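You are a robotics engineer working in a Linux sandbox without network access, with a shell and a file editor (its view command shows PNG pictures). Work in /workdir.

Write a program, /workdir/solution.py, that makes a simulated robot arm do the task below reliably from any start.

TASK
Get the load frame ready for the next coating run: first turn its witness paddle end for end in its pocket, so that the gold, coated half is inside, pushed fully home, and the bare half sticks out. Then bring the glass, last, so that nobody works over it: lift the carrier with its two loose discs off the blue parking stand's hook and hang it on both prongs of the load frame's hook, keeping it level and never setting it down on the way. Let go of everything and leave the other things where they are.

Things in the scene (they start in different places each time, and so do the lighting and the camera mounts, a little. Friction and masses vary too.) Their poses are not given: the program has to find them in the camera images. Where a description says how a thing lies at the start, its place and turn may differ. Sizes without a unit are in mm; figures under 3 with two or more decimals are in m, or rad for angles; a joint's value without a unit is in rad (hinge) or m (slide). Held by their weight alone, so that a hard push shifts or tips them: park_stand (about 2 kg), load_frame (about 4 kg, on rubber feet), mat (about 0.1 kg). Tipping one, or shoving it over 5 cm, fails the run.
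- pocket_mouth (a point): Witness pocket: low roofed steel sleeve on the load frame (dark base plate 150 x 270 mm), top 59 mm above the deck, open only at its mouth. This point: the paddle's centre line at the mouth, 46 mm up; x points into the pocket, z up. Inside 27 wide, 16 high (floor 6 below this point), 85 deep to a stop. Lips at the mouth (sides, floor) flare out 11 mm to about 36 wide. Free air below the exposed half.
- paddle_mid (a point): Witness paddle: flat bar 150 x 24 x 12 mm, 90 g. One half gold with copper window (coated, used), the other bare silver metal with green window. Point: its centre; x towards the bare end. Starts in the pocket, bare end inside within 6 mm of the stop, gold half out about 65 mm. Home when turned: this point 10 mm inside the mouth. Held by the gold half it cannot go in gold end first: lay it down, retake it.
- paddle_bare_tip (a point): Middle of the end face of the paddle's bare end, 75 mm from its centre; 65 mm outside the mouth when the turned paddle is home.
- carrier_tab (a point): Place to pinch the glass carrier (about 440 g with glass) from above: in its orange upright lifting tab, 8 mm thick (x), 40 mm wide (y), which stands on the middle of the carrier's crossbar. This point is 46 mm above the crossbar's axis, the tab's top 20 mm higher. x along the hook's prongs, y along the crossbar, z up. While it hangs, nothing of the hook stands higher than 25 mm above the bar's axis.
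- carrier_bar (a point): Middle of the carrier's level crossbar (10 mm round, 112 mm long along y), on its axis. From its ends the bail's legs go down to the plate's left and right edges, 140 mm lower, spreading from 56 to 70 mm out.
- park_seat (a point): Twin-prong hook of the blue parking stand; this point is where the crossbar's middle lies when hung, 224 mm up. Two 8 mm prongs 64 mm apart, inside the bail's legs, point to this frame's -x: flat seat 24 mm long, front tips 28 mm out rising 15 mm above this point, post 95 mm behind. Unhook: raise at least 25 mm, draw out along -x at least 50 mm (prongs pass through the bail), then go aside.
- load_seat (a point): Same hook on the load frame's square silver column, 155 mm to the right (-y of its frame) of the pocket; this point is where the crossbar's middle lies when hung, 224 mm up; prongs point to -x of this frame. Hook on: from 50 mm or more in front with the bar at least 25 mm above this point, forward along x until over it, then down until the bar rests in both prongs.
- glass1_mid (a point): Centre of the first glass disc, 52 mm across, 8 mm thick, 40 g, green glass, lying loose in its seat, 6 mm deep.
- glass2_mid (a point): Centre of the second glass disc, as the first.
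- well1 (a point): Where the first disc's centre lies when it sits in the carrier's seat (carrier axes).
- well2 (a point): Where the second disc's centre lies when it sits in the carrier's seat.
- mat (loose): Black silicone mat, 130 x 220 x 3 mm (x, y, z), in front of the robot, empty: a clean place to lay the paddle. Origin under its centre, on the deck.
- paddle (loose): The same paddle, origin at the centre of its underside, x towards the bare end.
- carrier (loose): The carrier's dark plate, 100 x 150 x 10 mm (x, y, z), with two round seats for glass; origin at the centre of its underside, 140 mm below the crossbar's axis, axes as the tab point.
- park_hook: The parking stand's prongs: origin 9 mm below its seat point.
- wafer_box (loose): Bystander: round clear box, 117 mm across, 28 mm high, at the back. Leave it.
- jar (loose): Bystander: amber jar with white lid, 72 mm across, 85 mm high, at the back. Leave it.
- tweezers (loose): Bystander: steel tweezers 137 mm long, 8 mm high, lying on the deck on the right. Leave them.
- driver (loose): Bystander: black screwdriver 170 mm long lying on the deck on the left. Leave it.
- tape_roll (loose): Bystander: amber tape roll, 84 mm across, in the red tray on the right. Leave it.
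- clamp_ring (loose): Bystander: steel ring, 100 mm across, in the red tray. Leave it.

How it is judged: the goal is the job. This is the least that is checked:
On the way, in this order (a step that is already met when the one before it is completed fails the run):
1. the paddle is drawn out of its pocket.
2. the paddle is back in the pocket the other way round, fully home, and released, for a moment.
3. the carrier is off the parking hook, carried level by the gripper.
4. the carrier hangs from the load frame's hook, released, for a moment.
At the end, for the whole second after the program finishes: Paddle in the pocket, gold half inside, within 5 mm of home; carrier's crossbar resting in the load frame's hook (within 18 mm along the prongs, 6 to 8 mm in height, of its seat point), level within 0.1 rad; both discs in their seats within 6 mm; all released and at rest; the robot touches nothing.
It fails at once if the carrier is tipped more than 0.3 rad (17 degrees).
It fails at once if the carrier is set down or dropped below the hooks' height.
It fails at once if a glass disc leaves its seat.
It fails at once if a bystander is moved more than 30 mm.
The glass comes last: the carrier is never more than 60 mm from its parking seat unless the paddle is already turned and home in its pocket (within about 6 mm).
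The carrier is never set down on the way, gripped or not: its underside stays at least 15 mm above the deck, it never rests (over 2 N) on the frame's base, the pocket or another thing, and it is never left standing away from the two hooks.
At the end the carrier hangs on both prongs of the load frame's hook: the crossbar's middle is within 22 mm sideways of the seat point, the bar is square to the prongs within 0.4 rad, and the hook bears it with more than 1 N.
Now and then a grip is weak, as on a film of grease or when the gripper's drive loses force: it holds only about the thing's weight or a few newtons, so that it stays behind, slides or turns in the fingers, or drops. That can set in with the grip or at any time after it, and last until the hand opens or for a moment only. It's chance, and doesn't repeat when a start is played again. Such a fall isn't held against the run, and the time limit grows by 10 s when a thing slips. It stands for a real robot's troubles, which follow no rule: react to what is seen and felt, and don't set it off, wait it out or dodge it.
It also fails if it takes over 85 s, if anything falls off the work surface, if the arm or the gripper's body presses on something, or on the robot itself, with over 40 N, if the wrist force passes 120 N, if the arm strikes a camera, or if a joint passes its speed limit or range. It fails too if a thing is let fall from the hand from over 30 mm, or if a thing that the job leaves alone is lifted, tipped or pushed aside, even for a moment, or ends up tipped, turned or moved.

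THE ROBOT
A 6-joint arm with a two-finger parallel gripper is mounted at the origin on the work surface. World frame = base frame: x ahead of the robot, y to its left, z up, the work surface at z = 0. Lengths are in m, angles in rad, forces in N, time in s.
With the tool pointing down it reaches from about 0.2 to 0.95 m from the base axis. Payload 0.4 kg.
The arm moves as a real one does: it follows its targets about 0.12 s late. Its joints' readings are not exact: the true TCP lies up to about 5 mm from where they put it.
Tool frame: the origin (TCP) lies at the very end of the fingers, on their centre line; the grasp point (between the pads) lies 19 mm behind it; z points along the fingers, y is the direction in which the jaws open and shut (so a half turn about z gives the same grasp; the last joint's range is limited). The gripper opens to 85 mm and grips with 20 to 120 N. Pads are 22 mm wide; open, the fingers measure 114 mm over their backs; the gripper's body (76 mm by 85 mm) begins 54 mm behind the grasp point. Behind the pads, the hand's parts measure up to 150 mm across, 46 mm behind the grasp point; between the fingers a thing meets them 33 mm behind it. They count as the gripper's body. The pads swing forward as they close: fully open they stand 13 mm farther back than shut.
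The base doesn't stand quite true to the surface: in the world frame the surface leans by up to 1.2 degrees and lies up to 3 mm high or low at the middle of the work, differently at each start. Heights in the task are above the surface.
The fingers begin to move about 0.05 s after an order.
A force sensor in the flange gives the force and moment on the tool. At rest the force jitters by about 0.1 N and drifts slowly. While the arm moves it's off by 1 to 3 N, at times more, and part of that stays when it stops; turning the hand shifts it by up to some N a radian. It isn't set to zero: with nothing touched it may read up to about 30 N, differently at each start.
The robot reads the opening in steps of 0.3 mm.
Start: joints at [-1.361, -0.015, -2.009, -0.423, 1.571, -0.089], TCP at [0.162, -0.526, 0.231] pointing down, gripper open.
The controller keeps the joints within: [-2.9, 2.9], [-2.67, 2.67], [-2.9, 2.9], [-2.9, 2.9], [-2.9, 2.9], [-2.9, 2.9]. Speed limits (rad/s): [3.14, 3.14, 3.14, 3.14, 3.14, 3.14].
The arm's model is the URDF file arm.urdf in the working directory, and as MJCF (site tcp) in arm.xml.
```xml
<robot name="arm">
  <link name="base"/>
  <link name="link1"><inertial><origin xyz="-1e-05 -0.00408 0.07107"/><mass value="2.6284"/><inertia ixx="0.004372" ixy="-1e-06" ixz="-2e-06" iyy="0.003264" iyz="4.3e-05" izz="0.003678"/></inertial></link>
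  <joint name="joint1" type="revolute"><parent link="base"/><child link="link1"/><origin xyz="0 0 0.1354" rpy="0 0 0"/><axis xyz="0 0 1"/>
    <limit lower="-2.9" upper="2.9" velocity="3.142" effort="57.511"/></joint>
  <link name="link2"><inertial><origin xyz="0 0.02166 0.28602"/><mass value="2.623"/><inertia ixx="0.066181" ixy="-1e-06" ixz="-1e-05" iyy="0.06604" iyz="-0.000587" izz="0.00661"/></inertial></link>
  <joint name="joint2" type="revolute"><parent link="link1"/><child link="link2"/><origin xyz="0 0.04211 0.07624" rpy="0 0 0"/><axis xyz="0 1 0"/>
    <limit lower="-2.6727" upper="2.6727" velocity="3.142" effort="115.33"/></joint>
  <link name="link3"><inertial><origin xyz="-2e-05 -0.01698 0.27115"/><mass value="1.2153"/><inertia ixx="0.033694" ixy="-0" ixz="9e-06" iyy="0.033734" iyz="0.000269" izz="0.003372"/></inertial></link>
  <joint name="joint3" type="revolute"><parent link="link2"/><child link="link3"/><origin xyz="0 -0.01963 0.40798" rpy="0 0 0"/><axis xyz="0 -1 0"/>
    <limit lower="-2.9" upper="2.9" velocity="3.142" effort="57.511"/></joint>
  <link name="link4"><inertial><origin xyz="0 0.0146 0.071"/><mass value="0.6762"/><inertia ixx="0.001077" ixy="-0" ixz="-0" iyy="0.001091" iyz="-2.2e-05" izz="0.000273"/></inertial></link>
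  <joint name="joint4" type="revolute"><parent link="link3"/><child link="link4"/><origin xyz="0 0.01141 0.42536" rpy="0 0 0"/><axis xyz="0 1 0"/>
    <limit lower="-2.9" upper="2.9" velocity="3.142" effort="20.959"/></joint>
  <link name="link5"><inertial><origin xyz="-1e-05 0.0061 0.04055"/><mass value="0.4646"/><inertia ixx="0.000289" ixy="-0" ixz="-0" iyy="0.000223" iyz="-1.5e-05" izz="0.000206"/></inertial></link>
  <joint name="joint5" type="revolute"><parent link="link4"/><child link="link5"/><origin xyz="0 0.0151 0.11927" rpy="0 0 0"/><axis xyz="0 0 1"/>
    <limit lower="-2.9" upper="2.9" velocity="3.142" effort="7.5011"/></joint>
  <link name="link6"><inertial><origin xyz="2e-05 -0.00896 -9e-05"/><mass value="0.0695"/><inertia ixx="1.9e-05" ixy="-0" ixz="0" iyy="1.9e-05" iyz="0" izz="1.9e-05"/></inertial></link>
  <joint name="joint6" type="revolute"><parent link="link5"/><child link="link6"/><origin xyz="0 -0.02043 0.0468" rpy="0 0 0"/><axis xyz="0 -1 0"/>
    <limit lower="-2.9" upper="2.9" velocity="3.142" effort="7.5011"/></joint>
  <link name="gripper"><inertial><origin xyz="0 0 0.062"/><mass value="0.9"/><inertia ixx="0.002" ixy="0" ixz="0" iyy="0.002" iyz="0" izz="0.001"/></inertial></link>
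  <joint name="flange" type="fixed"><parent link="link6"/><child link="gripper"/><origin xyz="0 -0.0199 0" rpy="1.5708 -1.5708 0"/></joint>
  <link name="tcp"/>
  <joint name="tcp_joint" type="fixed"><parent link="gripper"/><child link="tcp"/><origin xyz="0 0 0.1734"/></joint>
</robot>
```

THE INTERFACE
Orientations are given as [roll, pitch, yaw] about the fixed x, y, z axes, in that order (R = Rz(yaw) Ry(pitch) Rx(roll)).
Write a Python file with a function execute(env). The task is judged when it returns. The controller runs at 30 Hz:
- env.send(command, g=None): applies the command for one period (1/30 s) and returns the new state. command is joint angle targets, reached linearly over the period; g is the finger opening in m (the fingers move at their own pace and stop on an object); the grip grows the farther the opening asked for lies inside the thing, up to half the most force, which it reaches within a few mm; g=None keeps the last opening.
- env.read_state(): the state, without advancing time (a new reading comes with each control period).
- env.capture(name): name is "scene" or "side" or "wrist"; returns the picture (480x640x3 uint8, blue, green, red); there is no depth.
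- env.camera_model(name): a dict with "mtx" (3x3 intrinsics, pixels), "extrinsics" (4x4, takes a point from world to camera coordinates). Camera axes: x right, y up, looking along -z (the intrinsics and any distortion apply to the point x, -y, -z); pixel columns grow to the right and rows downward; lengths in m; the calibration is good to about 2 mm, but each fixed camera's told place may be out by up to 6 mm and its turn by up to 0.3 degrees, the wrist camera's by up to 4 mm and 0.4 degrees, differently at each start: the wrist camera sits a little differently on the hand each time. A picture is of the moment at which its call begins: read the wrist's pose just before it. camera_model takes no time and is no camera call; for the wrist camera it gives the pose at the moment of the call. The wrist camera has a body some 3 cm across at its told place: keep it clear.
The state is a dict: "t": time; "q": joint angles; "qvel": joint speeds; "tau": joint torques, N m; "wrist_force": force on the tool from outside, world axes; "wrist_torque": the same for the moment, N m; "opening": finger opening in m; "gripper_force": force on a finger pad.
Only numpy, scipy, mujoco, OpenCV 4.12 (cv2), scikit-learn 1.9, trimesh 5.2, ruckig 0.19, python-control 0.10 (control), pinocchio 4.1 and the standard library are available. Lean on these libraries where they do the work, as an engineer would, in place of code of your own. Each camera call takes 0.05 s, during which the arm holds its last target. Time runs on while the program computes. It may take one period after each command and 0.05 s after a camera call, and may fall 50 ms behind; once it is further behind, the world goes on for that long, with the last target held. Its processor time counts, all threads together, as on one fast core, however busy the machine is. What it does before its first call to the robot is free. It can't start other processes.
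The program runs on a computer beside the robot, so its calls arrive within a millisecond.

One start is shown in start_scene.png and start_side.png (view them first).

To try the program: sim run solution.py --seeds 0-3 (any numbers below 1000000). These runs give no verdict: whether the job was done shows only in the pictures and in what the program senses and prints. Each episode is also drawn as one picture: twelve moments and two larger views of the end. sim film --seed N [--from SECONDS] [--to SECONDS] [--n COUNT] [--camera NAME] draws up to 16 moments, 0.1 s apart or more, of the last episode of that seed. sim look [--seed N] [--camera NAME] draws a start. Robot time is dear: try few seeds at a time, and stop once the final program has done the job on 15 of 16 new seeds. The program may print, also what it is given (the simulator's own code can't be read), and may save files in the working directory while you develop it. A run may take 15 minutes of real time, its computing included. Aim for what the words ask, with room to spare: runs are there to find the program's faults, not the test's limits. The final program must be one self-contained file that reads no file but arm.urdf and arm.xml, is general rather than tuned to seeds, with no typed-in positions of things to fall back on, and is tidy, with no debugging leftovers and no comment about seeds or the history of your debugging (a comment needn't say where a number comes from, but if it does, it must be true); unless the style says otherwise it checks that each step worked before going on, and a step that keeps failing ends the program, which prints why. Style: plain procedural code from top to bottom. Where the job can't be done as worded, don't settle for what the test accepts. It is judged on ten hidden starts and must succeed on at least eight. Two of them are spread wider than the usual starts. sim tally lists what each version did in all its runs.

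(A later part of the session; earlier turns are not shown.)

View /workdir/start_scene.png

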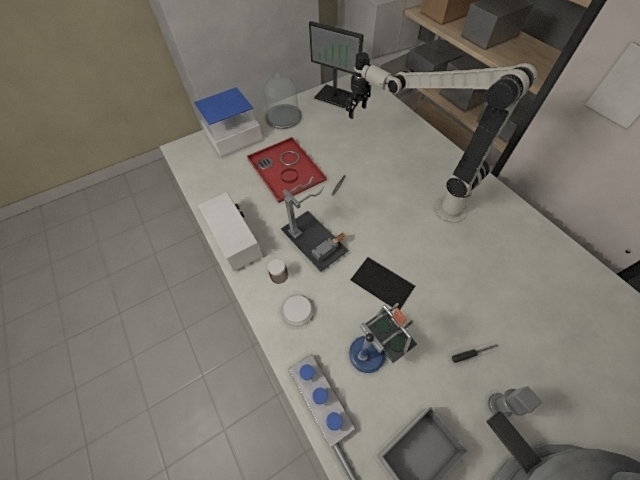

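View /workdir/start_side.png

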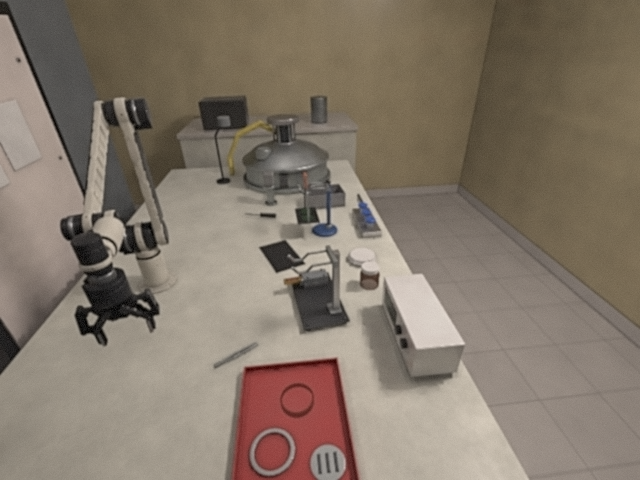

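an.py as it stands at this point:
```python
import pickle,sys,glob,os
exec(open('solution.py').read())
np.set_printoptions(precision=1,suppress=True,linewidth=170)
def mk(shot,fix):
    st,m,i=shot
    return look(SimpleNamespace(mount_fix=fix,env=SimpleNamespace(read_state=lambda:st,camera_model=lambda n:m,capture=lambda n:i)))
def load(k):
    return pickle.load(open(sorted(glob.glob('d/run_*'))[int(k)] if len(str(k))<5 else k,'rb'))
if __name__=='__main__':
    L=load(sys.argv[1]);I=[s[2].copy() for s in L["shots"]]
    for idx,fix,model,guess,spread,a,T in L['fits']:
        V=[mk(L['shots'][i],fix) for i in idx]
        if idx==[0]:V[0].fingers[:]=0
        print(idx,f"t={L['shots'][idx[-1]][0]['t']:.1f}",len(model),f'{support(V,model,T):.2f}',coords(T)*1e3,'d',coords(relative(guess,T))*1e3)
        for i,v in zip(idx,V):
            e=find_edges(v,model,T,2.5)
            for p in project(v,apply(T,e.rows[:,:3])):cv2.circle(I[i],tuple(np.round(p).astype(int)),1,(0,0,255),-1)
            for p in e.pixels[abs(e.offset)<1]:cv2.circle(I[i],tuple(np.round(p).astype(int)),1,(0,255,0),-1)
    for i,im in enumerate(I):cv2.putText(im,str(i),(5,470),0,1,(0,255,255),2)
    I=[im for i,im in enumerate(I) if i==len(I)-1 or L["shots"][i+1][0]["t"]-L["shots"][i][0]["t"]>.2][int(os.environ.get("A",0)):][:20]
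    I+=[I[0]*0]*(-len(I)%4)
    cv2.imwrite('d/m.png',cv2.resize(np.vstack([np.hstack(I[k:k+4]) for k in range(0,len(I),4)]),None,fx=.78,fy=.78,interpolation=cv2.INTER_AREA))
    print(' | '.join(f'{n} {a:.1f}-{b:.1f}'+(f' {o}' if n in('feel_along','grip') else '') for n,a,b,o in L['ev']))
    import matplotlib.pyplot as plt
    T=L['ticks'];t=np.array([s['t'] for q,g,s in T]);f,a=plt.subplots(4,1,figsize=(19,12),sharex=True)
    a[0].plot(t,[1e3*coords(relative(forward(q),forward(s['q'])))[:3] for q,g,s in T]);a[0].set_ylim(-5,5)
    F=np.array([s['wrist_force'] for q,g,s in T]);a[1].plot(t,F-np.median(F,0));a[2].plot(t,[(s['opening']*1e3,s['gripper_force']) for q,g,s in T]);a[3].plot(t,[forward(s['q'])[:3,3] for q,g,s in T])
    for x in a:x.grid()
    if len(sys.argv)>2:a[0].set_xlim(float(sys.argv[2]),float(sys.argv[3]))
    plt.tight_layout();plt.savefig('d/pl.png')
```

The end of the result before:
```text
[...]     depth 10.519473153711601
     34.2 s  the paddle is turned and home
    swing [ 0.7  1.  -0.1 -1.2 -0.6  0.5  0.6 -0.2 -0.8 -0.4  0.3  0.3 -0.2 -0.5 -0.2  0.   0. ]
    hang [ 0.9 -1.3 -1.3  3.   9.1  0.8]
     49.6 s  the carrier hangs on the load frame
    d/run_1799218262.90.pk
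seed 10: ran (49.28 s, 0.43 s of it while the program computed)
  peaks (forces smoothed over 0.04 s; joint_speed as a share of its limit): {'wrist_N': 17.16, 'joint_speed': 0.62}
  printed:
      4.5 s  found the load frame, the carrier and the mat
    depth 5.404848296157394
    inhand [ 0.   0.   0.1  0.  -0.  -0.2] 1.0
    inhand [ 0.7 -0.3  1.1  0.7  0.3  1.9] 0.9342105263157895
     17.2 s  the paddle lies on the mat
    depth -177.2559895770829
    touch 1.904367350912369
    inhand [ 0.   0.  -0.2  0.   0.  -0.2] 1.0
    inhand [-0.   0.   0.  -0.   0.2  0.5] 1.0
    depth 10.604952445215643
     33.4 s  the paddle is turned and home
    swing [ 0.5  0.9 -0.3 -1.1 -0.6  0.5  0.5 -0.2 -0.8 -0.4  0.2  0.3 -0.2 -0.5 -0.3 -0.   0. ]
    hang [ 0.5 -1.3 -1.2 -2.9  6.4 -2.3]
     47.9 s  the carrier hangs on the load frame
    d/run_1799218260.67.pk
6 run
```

```bash
cd /workdir; python an.py d/run_1799218155.36.pk 20 34 >/dev/null; cp d/pl.png d/pl4.png; python an.py d/run_1799218148.10.pk 6 35 | head -24; cat > t3.py <<'E'
exec(open('an.py').read().split('if __name__')[0])
for fn in sorted(glob.glob('d/run_*')):
    L=load(fn);print(fn[-9:],'frame',*[coords(f[-1])[[2,3,4]]*1e3 for f in L['fits'] if len(f[2])==len(FRAME)],'mat',coords(L['fits'][3][-1])[[0,1,2,3,4]]*1e3,'carrier',[coords(f[-1])[[3,4]]*1e3 for f in L['fits'] if len(f[2])==len(CARRIER)][2])
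E
python t3.py
```

View /workdir/d/m.png

View /workdir/d/pl.png

```text
[0] t=0.0 38 1.00 [  159.2  -524.5   230.8    -2.2     7.7 -1273.7] d [ 0.3 -0.9  2.1  0.   0.   0. ]
[1, 2, 3] t=4.5 446 0.88 [679.  232.6   2.    4.    3.  -70.4] d [-1.2  2.5  2.   4.   3.  16.8]
[1, 2, 3] t=4.5 532 0.79 [ 590.4 -246.5  223.6    2.1   12.4  -49.9] d [ 5.5 -1.  -0.4  2.1 12.4 37.4]
[1, 2, 3] t=4.5 240 0.97 [410.6 -18.9   2.1  -1.3  -1.7  -0.9] d [ 0.6  1.1  2.1 -1.3 -1.7 -0.9]
[4] t=6.8 446 0.88 [650.8 313.    3.2   5.5  -1.4 -69.1] d [ 1.2 -1.8  0.8  1.5 -4.4  1.3]
[4] t=6.8 310 0.87 [660.8 312.2  49.2   5.5   1.1 -70.3] d [ 0.1  0.2  0.  -0.   2.6 -1.2]
[4] t=6.8 114 0.53 [ 660.8  312.2   49.2   -5.5    1.9 3069.6] d [-0.1 -0.2 -0.1  0.   0.5 -2.9]
[4] t=6.8 424 0.32 [ 554.3  320.4   10.7   -5.3    6.3 3061.9] d [ 2.9  1.4 -0.3  0.1  5.  -6.8]
[4] t=6.8 424 0.33 [652.5 313.   12.9   5.5 -28.3 -72.1] d [  3.6  -1.6   1.7   0.  -26.9   1. ]
[5] t=8.0 446 0.88 [651.  312.8   3.    7.   -1.1 -71. ] d [ 0.3 -0.2 -0.2  1.5  0.3 -1.9]
[5] t=8.0 310 0.70 [660.4 312.   49.    7.   -1.1 -72.5] d [-0.4  0.1 -0.  -0.   0.  -1.5]
[6] t=9.5 114 0.90 [661.1 311.9  49.4   6.4  -2.6 -71.7] d [ 0.4 -0.   0.  -0.   0.  -1.4]
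[6] t=9.5 114 0.99 [661.3 311.8  49.1   6.4  12.3 -71. ] d [ 0.2 -0.  -0.3  0.  14.9  0.6]
[7] t=12.1 93 0.98 [527.7 321.5  50.5   6.9   6.5 -73.1] d [-0.1  0.  -0.4 -0.1  7.4  0.5]
[8] t=14.7 93 0.69 [  394.1   -20.3    47.2     2.3    -9.  -1576.1] d [  1.3  -0.2   2.8   0.1 -17.   -3.5]
[9] t=20.2 424 0.81 [  395.3   -20.1    11.5     1.1    -6.7 -1566.8] d [  1.2  -0.3   2.2  -0.6 -13.5   4.9]
[9] t=20.2 424 0.70 [  395.3   -20.2     9.3     1.7     6.8 -1566.2] d [ 0.1 -0.   0.  -0.  -0.   0.6]
[10] t=23.2 174 0.71 [  395.6   -19.6    16.5     2.6     7.  -1566.3] d [-0.6  0.1 -0.   0.  -0.  -1.4]
[10] t=23.2 174 0.72 [  395.5   -19.7    15.3     2.6    13.3 -1566.3] d [ 0.  -0.  -1.1  0.   6.3 -0. ]
[11] t=23.9 79 0.99 [  395.4   -19.8    43.4     2.      2.8 -1568.6] d [ 0.   0.  -0.1 -0.  -3.4 -0.4]
[12] t=26.7 79 0.97 [ 524.8  320.3   50.9   -8.5    3.5 3069.8] d [ 0.1  0.1 -0.1 -0.   3.2 -0.1]
[13] t=34.0 446 0.83 [651.1 312.8   4.1   2.8  11.7 -69.4] d [ 0.1 -0.   1.1 -4.1 12.8  1.5]
[13] t=34.0 310 0.39 [662.4 313.3  49.6   2.7   7.1 -72.1] d [ 0.7  1.4 -0.4 -0.1 -4.6 -2.7]
[13] t=34.0 114 0.99 [ 662.3  313.3   49.5   -2.6   -6.9 3069.7] d [-0.6 -1.4 -0.6  0.2  4.7 -2.5]
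445.80.pk frame [5.9 5.9 1.9] [ 7.1 16.2 -3.9] [ 4.5 21.6 -0.8] [ 6.9 18.  -3. ] mat [516.   55.8   0.6  -0.6  -0.6] carrier [6.6 7.7]
693.91.pk frame [-4.8  4.1 -1.7] [ -4.    8.3 -19.1] [ -4.3   9.8 -21. ] [ -3.9   8.5 -22.7] mat [468.8  80.6  -5.5  -3.   -2.2] carrier [ 14.1 -13.9]
699.66.pk frame [3.5 2.9 0.2] [ 6.2  9.2 -2.2] [ 5.4 11.2  1. ] [ 5.9 10.5 -3. ] mat [476.1 -35.2  -2.3   1.2  -0.2] carrier [11.4 -5.9]
721.03.pk frame [ 0.2 -1.8  3.2] [ 0.9  1.3 13.3] [ 1.   1.6 16.5] [ 0.9  2.  16.6] mat [414.1  -1.5   0.2  -1.5  -0.8] carrier [ 1.  18.3]
732.64.pk frame [ 1.8 -0.7  2.4] [ 2.8 -5.8  8.2] [ 2.4 -4.9 10.4] [ 2.6 -5.7  8.9] mat [501.6 -86.    2.7   0.3   0.2] carrier [-6.1 12.7]
143.00.pk frame [-1.  -1.7  1.2] [-0.  -6.8  1.9] [-0.2 -6.1  3.9] [-0.  -6.6  6.5] mat [411.9  -9.8  -1.1  -2.9  -1.2] carrier [-0.2  2.5]
143.91.pk frame [-0.6  5.1  0.4] [ 0.9 13.5 -3.2] [ 0.3 16.7 -1.6] [ 0.7 15.8 -2.8] mat [474.1  63.9  -1.1   0.6  -0.1] carrier [23.   1.2]
148.10.pk frame [2. 4. 3.] [ 3.2  5.5 -1.4] [ 3.   7.  -1.1] [ 4.1  2.8 11.7] mat [410.6 -18.9   2.1  -1.3  -1.7] carrier [-0. 16.]
155.36.pk frame [ 0.4  0.8 -0.1] [  0.5  10.1 -10.7] [  0.4  11.6 -11.6] [  0.6  10.2 -11.7] mat [530.  109.8   0.6  -1.7   0. ] carrier [14.8 -8.6]
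260.67.pk frame [3.2 2.4 1.5] [ 3.8 11.9  7.7] [ 3.4 14.1  9.7] [ 3.6 14.1  9.4] mat [491.  105.9   1.8  -1.4  -0. ] carrier [ 3.6 18. ]
262.90.pk frame [ 0.7 -4.   2.4] [ 1.5 -5.7  4.2] [ 0.9 -5.   5.3] [ 1.3 -4.9  3.7] mat [406.6 134.7   0.   -1.   -1.9] carrier [ 0.2 14.2]
```

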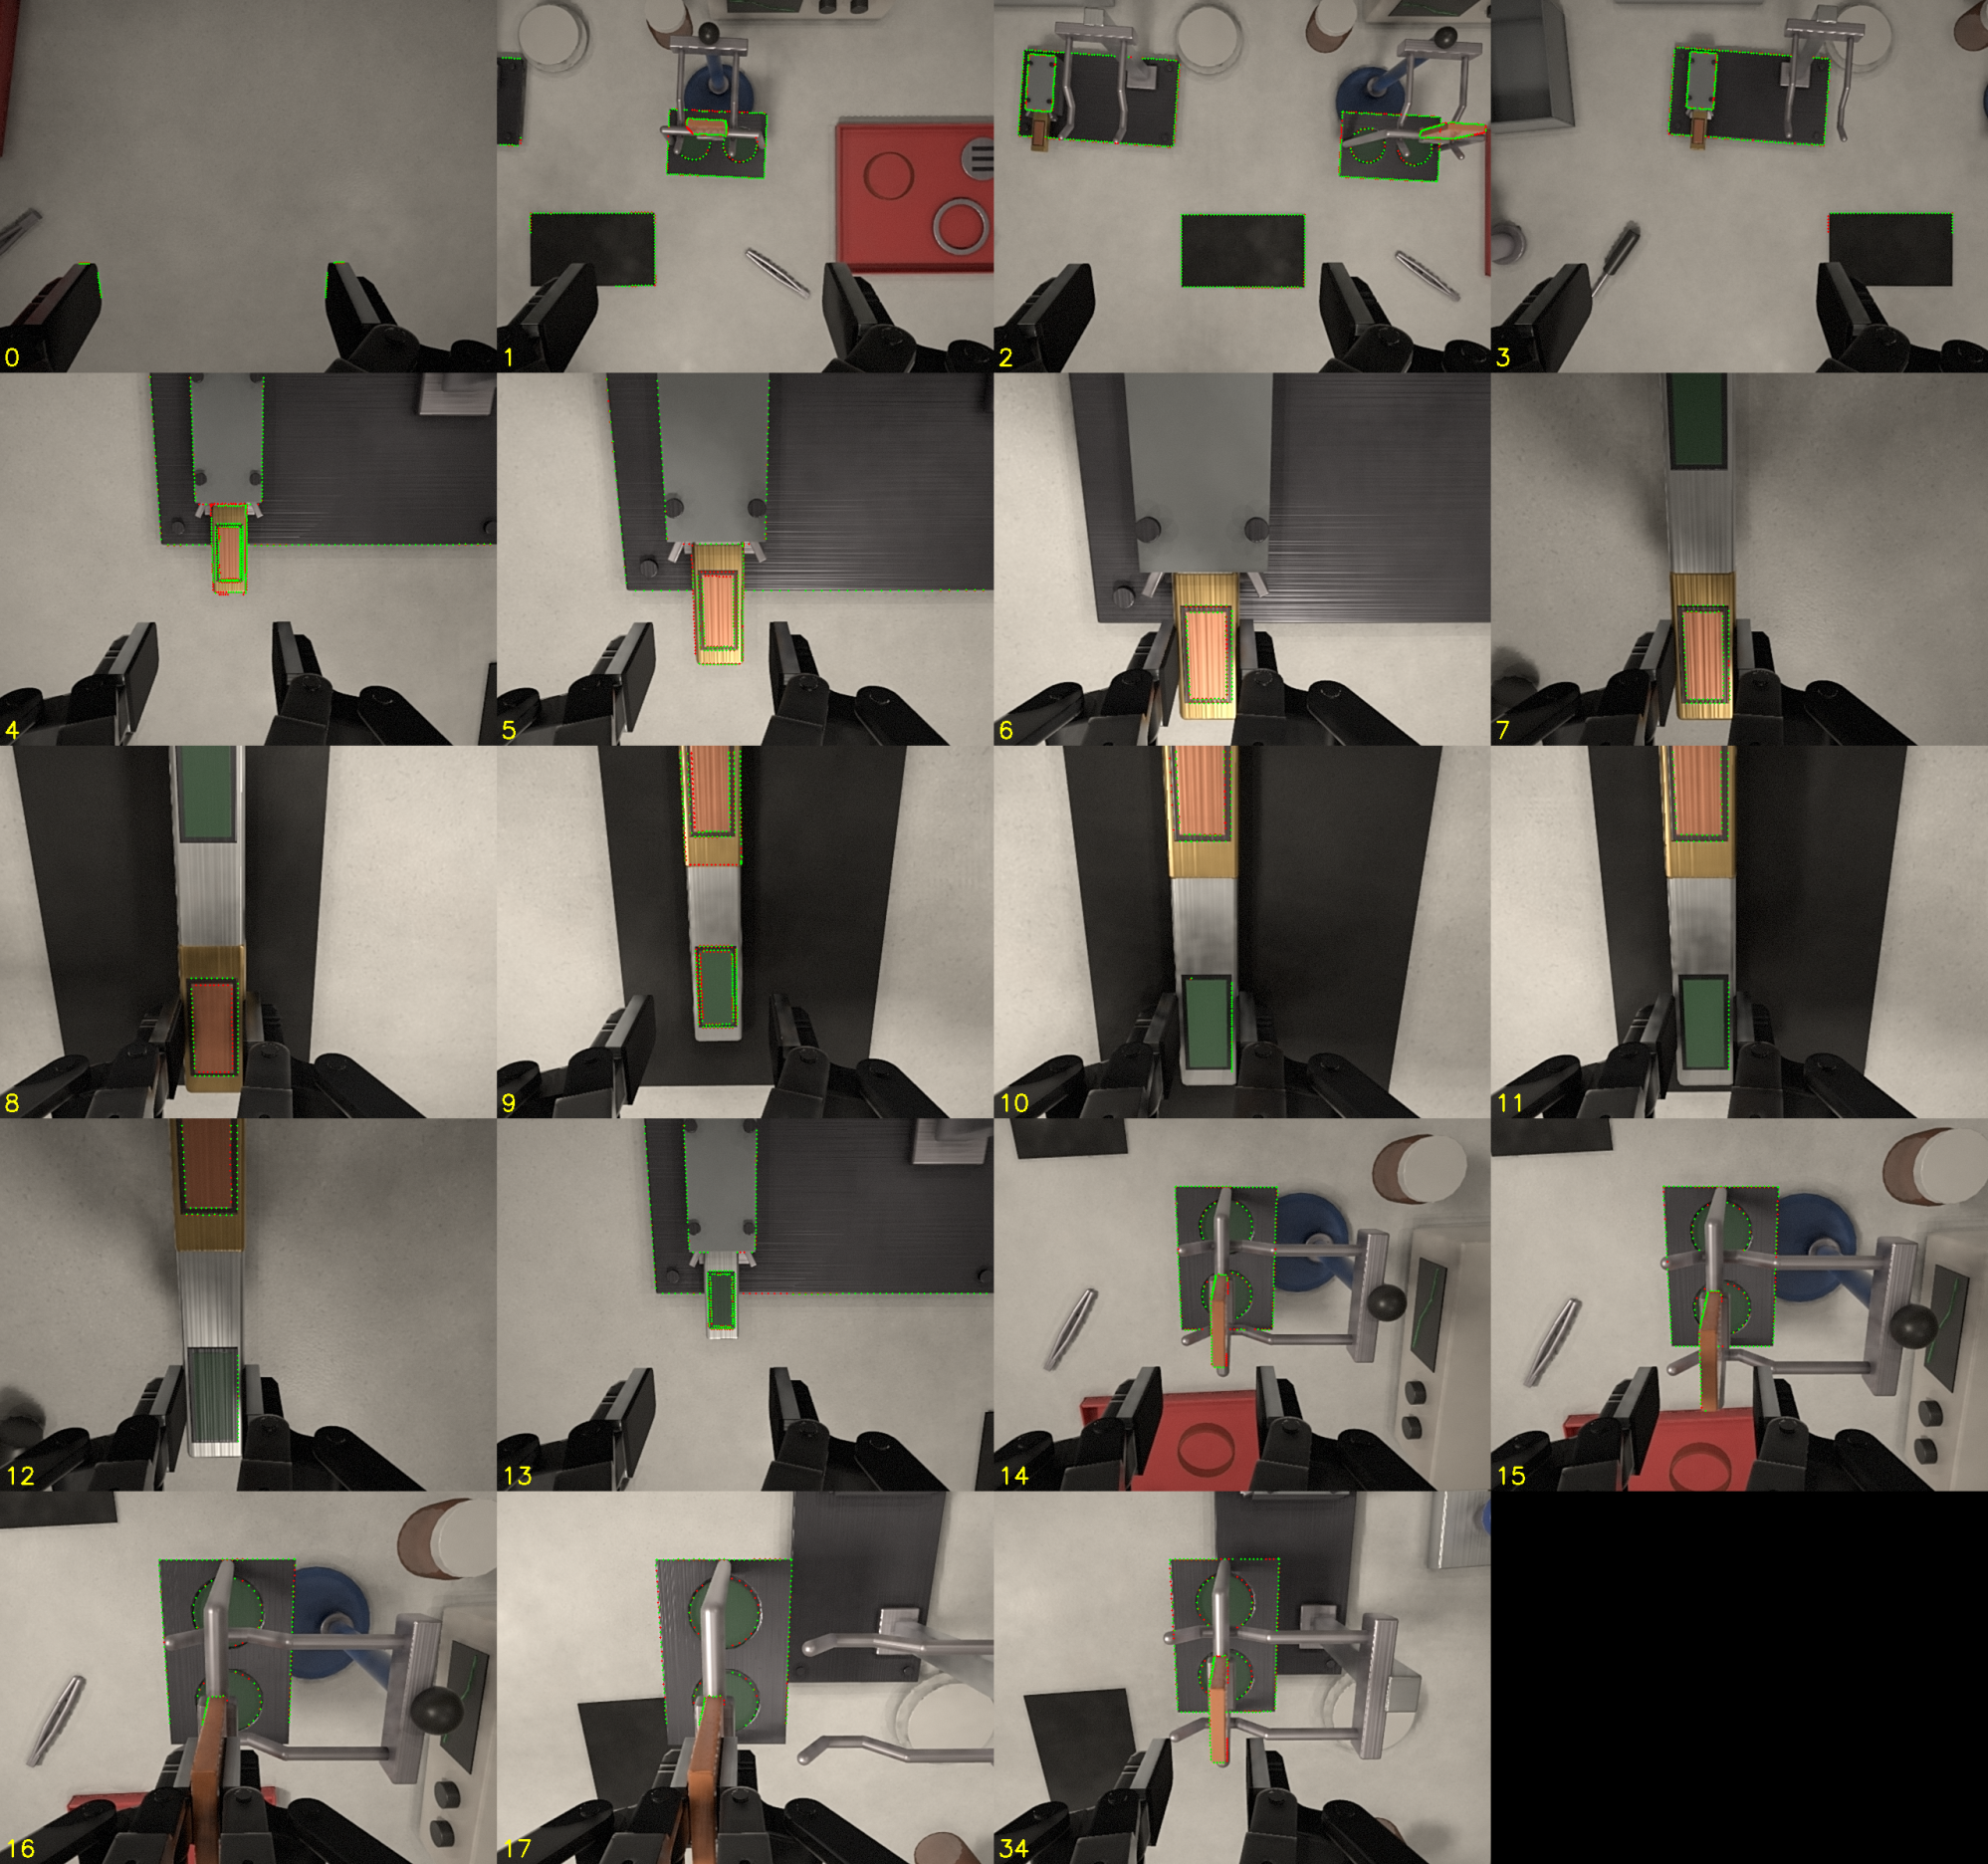

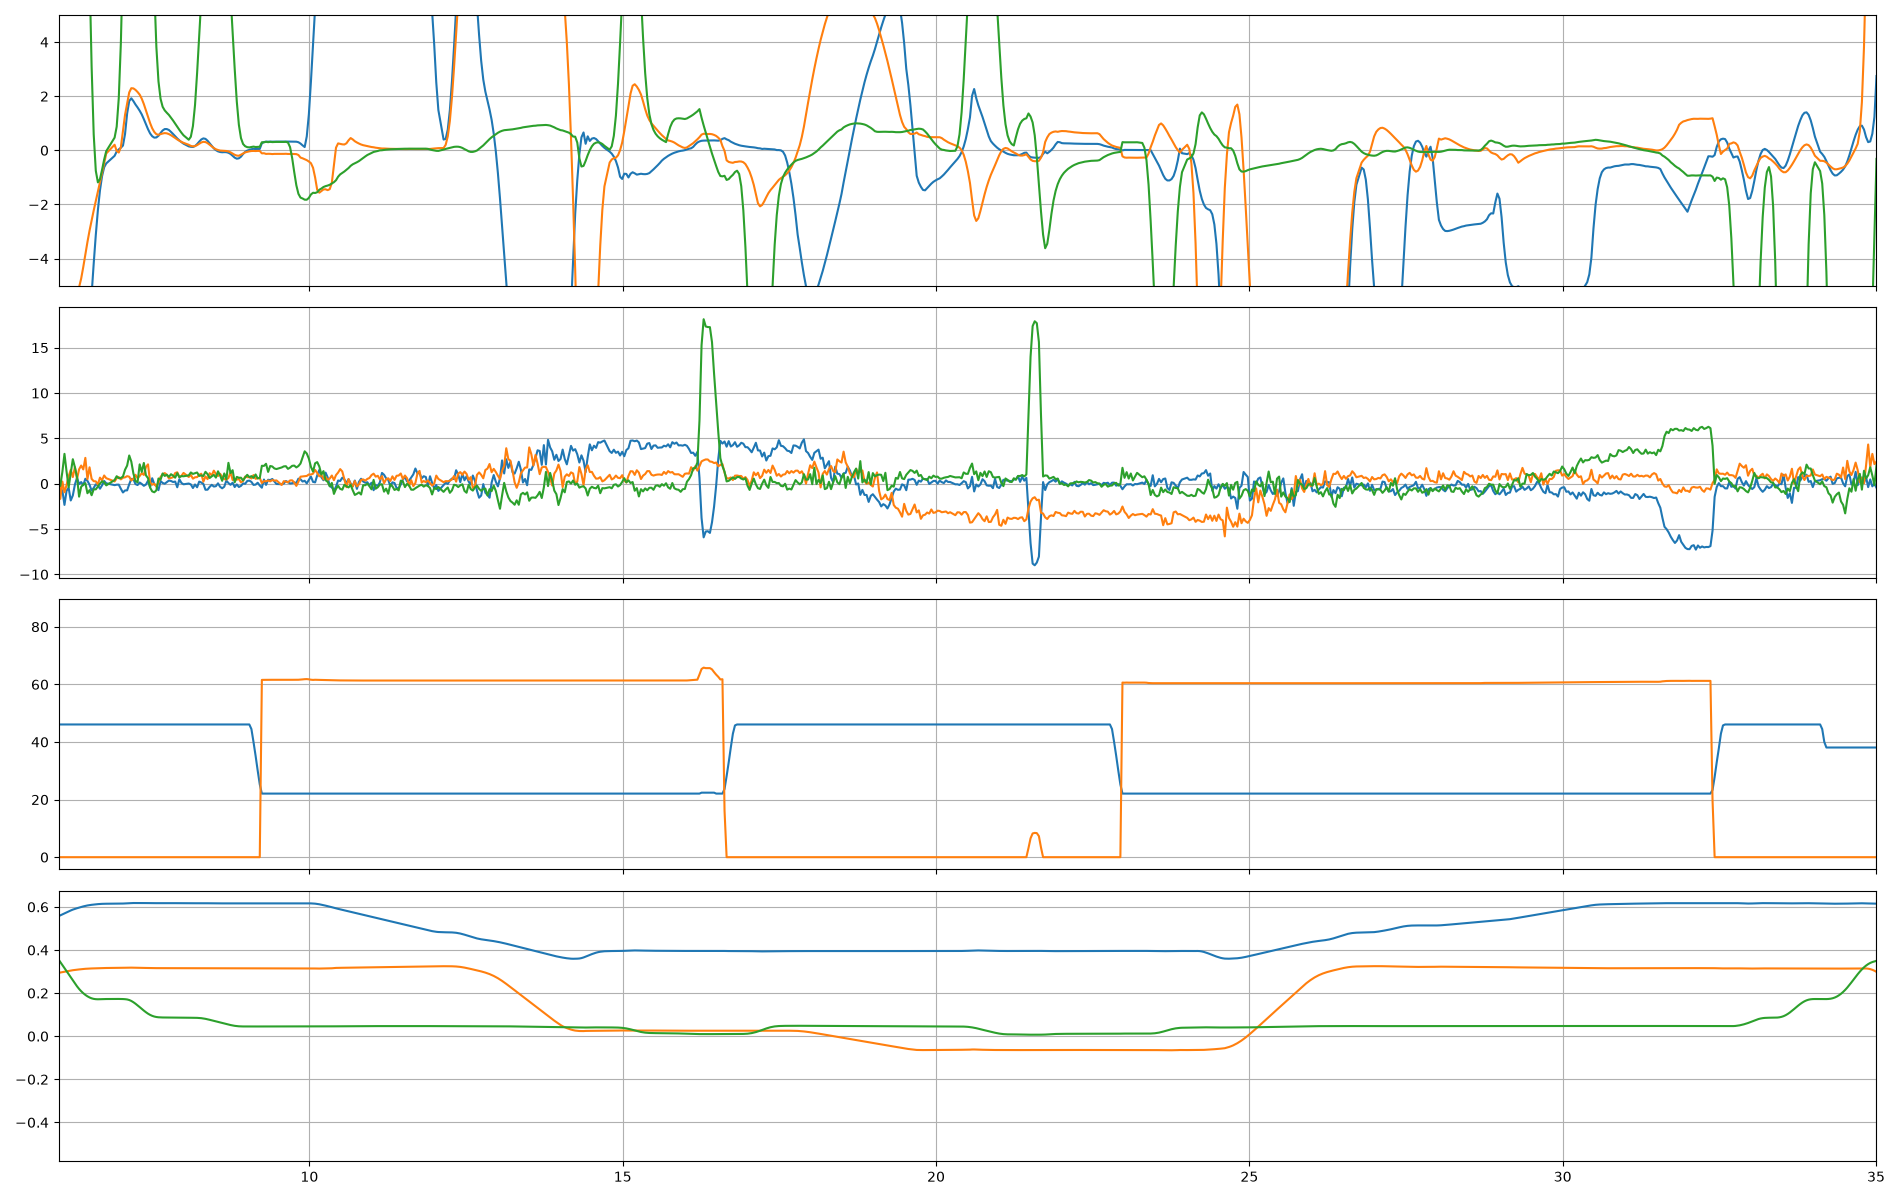

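```bash
cd /workdir; cat > t4.py <<'E'
exec(open('an.py').read().split('if __name__')[0])
from scipy.signal import find_peaks
for fn in sorted(glob.glob('d/run_*')):
    L=load(fn);fix=L['fits'][1][1]
    for idx,_,model,guess,spread,a,T in L['fits']:
        if len(model) in(174,424) and tuple(spread[:3])==(0.005,0.002,1e-4):
            v=mk(L['shots'][idx[0]],fix)
            X,Y=np.meshgrid(np.arange(-.05,.08,1e-4),np.arange(-.015,.015,1e-4))
            im=cv2.remap(v.channels[0],project(v,apply(T,np.dstack([X,Y,X*0+.0064]))).astype('f4'),None,cv2.INTER_CUBIC)
            def pk(pr,c0,n):
                g=cv2.GaussianBlur(np.diff(pr),(1,0),0,sigmaY=1.5).ravel();i=find_peaks(abs(g),distance=12)[0];i=np.sort(i[np.argsort(-abs(g[i]))[:n]]);return c0+(i+.5)/10
            print(pk(im[110:190].mean(0)[150:],-35,7),pk(im[:,780:900].mean(1)[45:255],-10.5,4),pk(im[:,100:200].mean(1)[45:255],-10.5,4))
            break
E
python t4.py
```

```text
[-27.1 -24.9 -12.8  22.4  25.5  64.8  72. ] [-9.6  3.8  7.1  9.4] [-9.2 -7.3  7.1  9.2]
[-27.1 -24.9 -12.8  22.6  63.2  64.8  72. ] [-9.6 -7.2  7.4  9.4] [-9.3 -7.2  7.6 10.1]
[-27.1 -25.1 -12.9  22.5  23.6  64.2  71.5] [-9.2  3.9  7.1  9.4] [-9.3 -7.2  7.4  9.4]
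[-27.1 -24.8 -12.6  22.8  63.   64.5  72. ] [-9.2 -7.5  7.1  9.4] [-9.3 -7.2  7.1  9.4]
[-27.1 -25.1 -12.9  22.4  24.9  64.5  71.7] [-9.6 -7.7  7.4  9.6] [-9.3 -7.5  7.4  9.4]
[-26.9 -24.8 -13.2  22.8  63.   64.2  71.8] [-9.2 -7.5  7.6  9.4] [-9.3 -7.3  7.4  9.4]
[-26.9 -24.9 -13.1  22.6  25.5  64.8  72. ] [-9.6 -0.2  7.9  9.4] [-9.3 -7.2  7.1  9.4]
[-26.9 -24.8 -12.6  22.8  25.   64.5  71.8] [-9.2 -7.5  7.4  9.4] [-9.9 -7.5  7.2  9.4]
[-26.9 -24.9 -12.6  22.8  25.2  64.8  71.8] [-9.8 -7.8  7.2  9.4] [-9.3 -7.2  7.4  8.9]
[-26.9 -24.9 -12.6  22.8  25.4  64.5  72. ] [-9.2 -3.5  7.6  9.4] [-9.3 -7.3  7.2  9.2]
[-26.9 -24.9 -13.1  22.9  63.   64.5  71.8] [-9.2 -7.5  4.7  9.2] [-9.4 -7.2  7.2  9.4]
```

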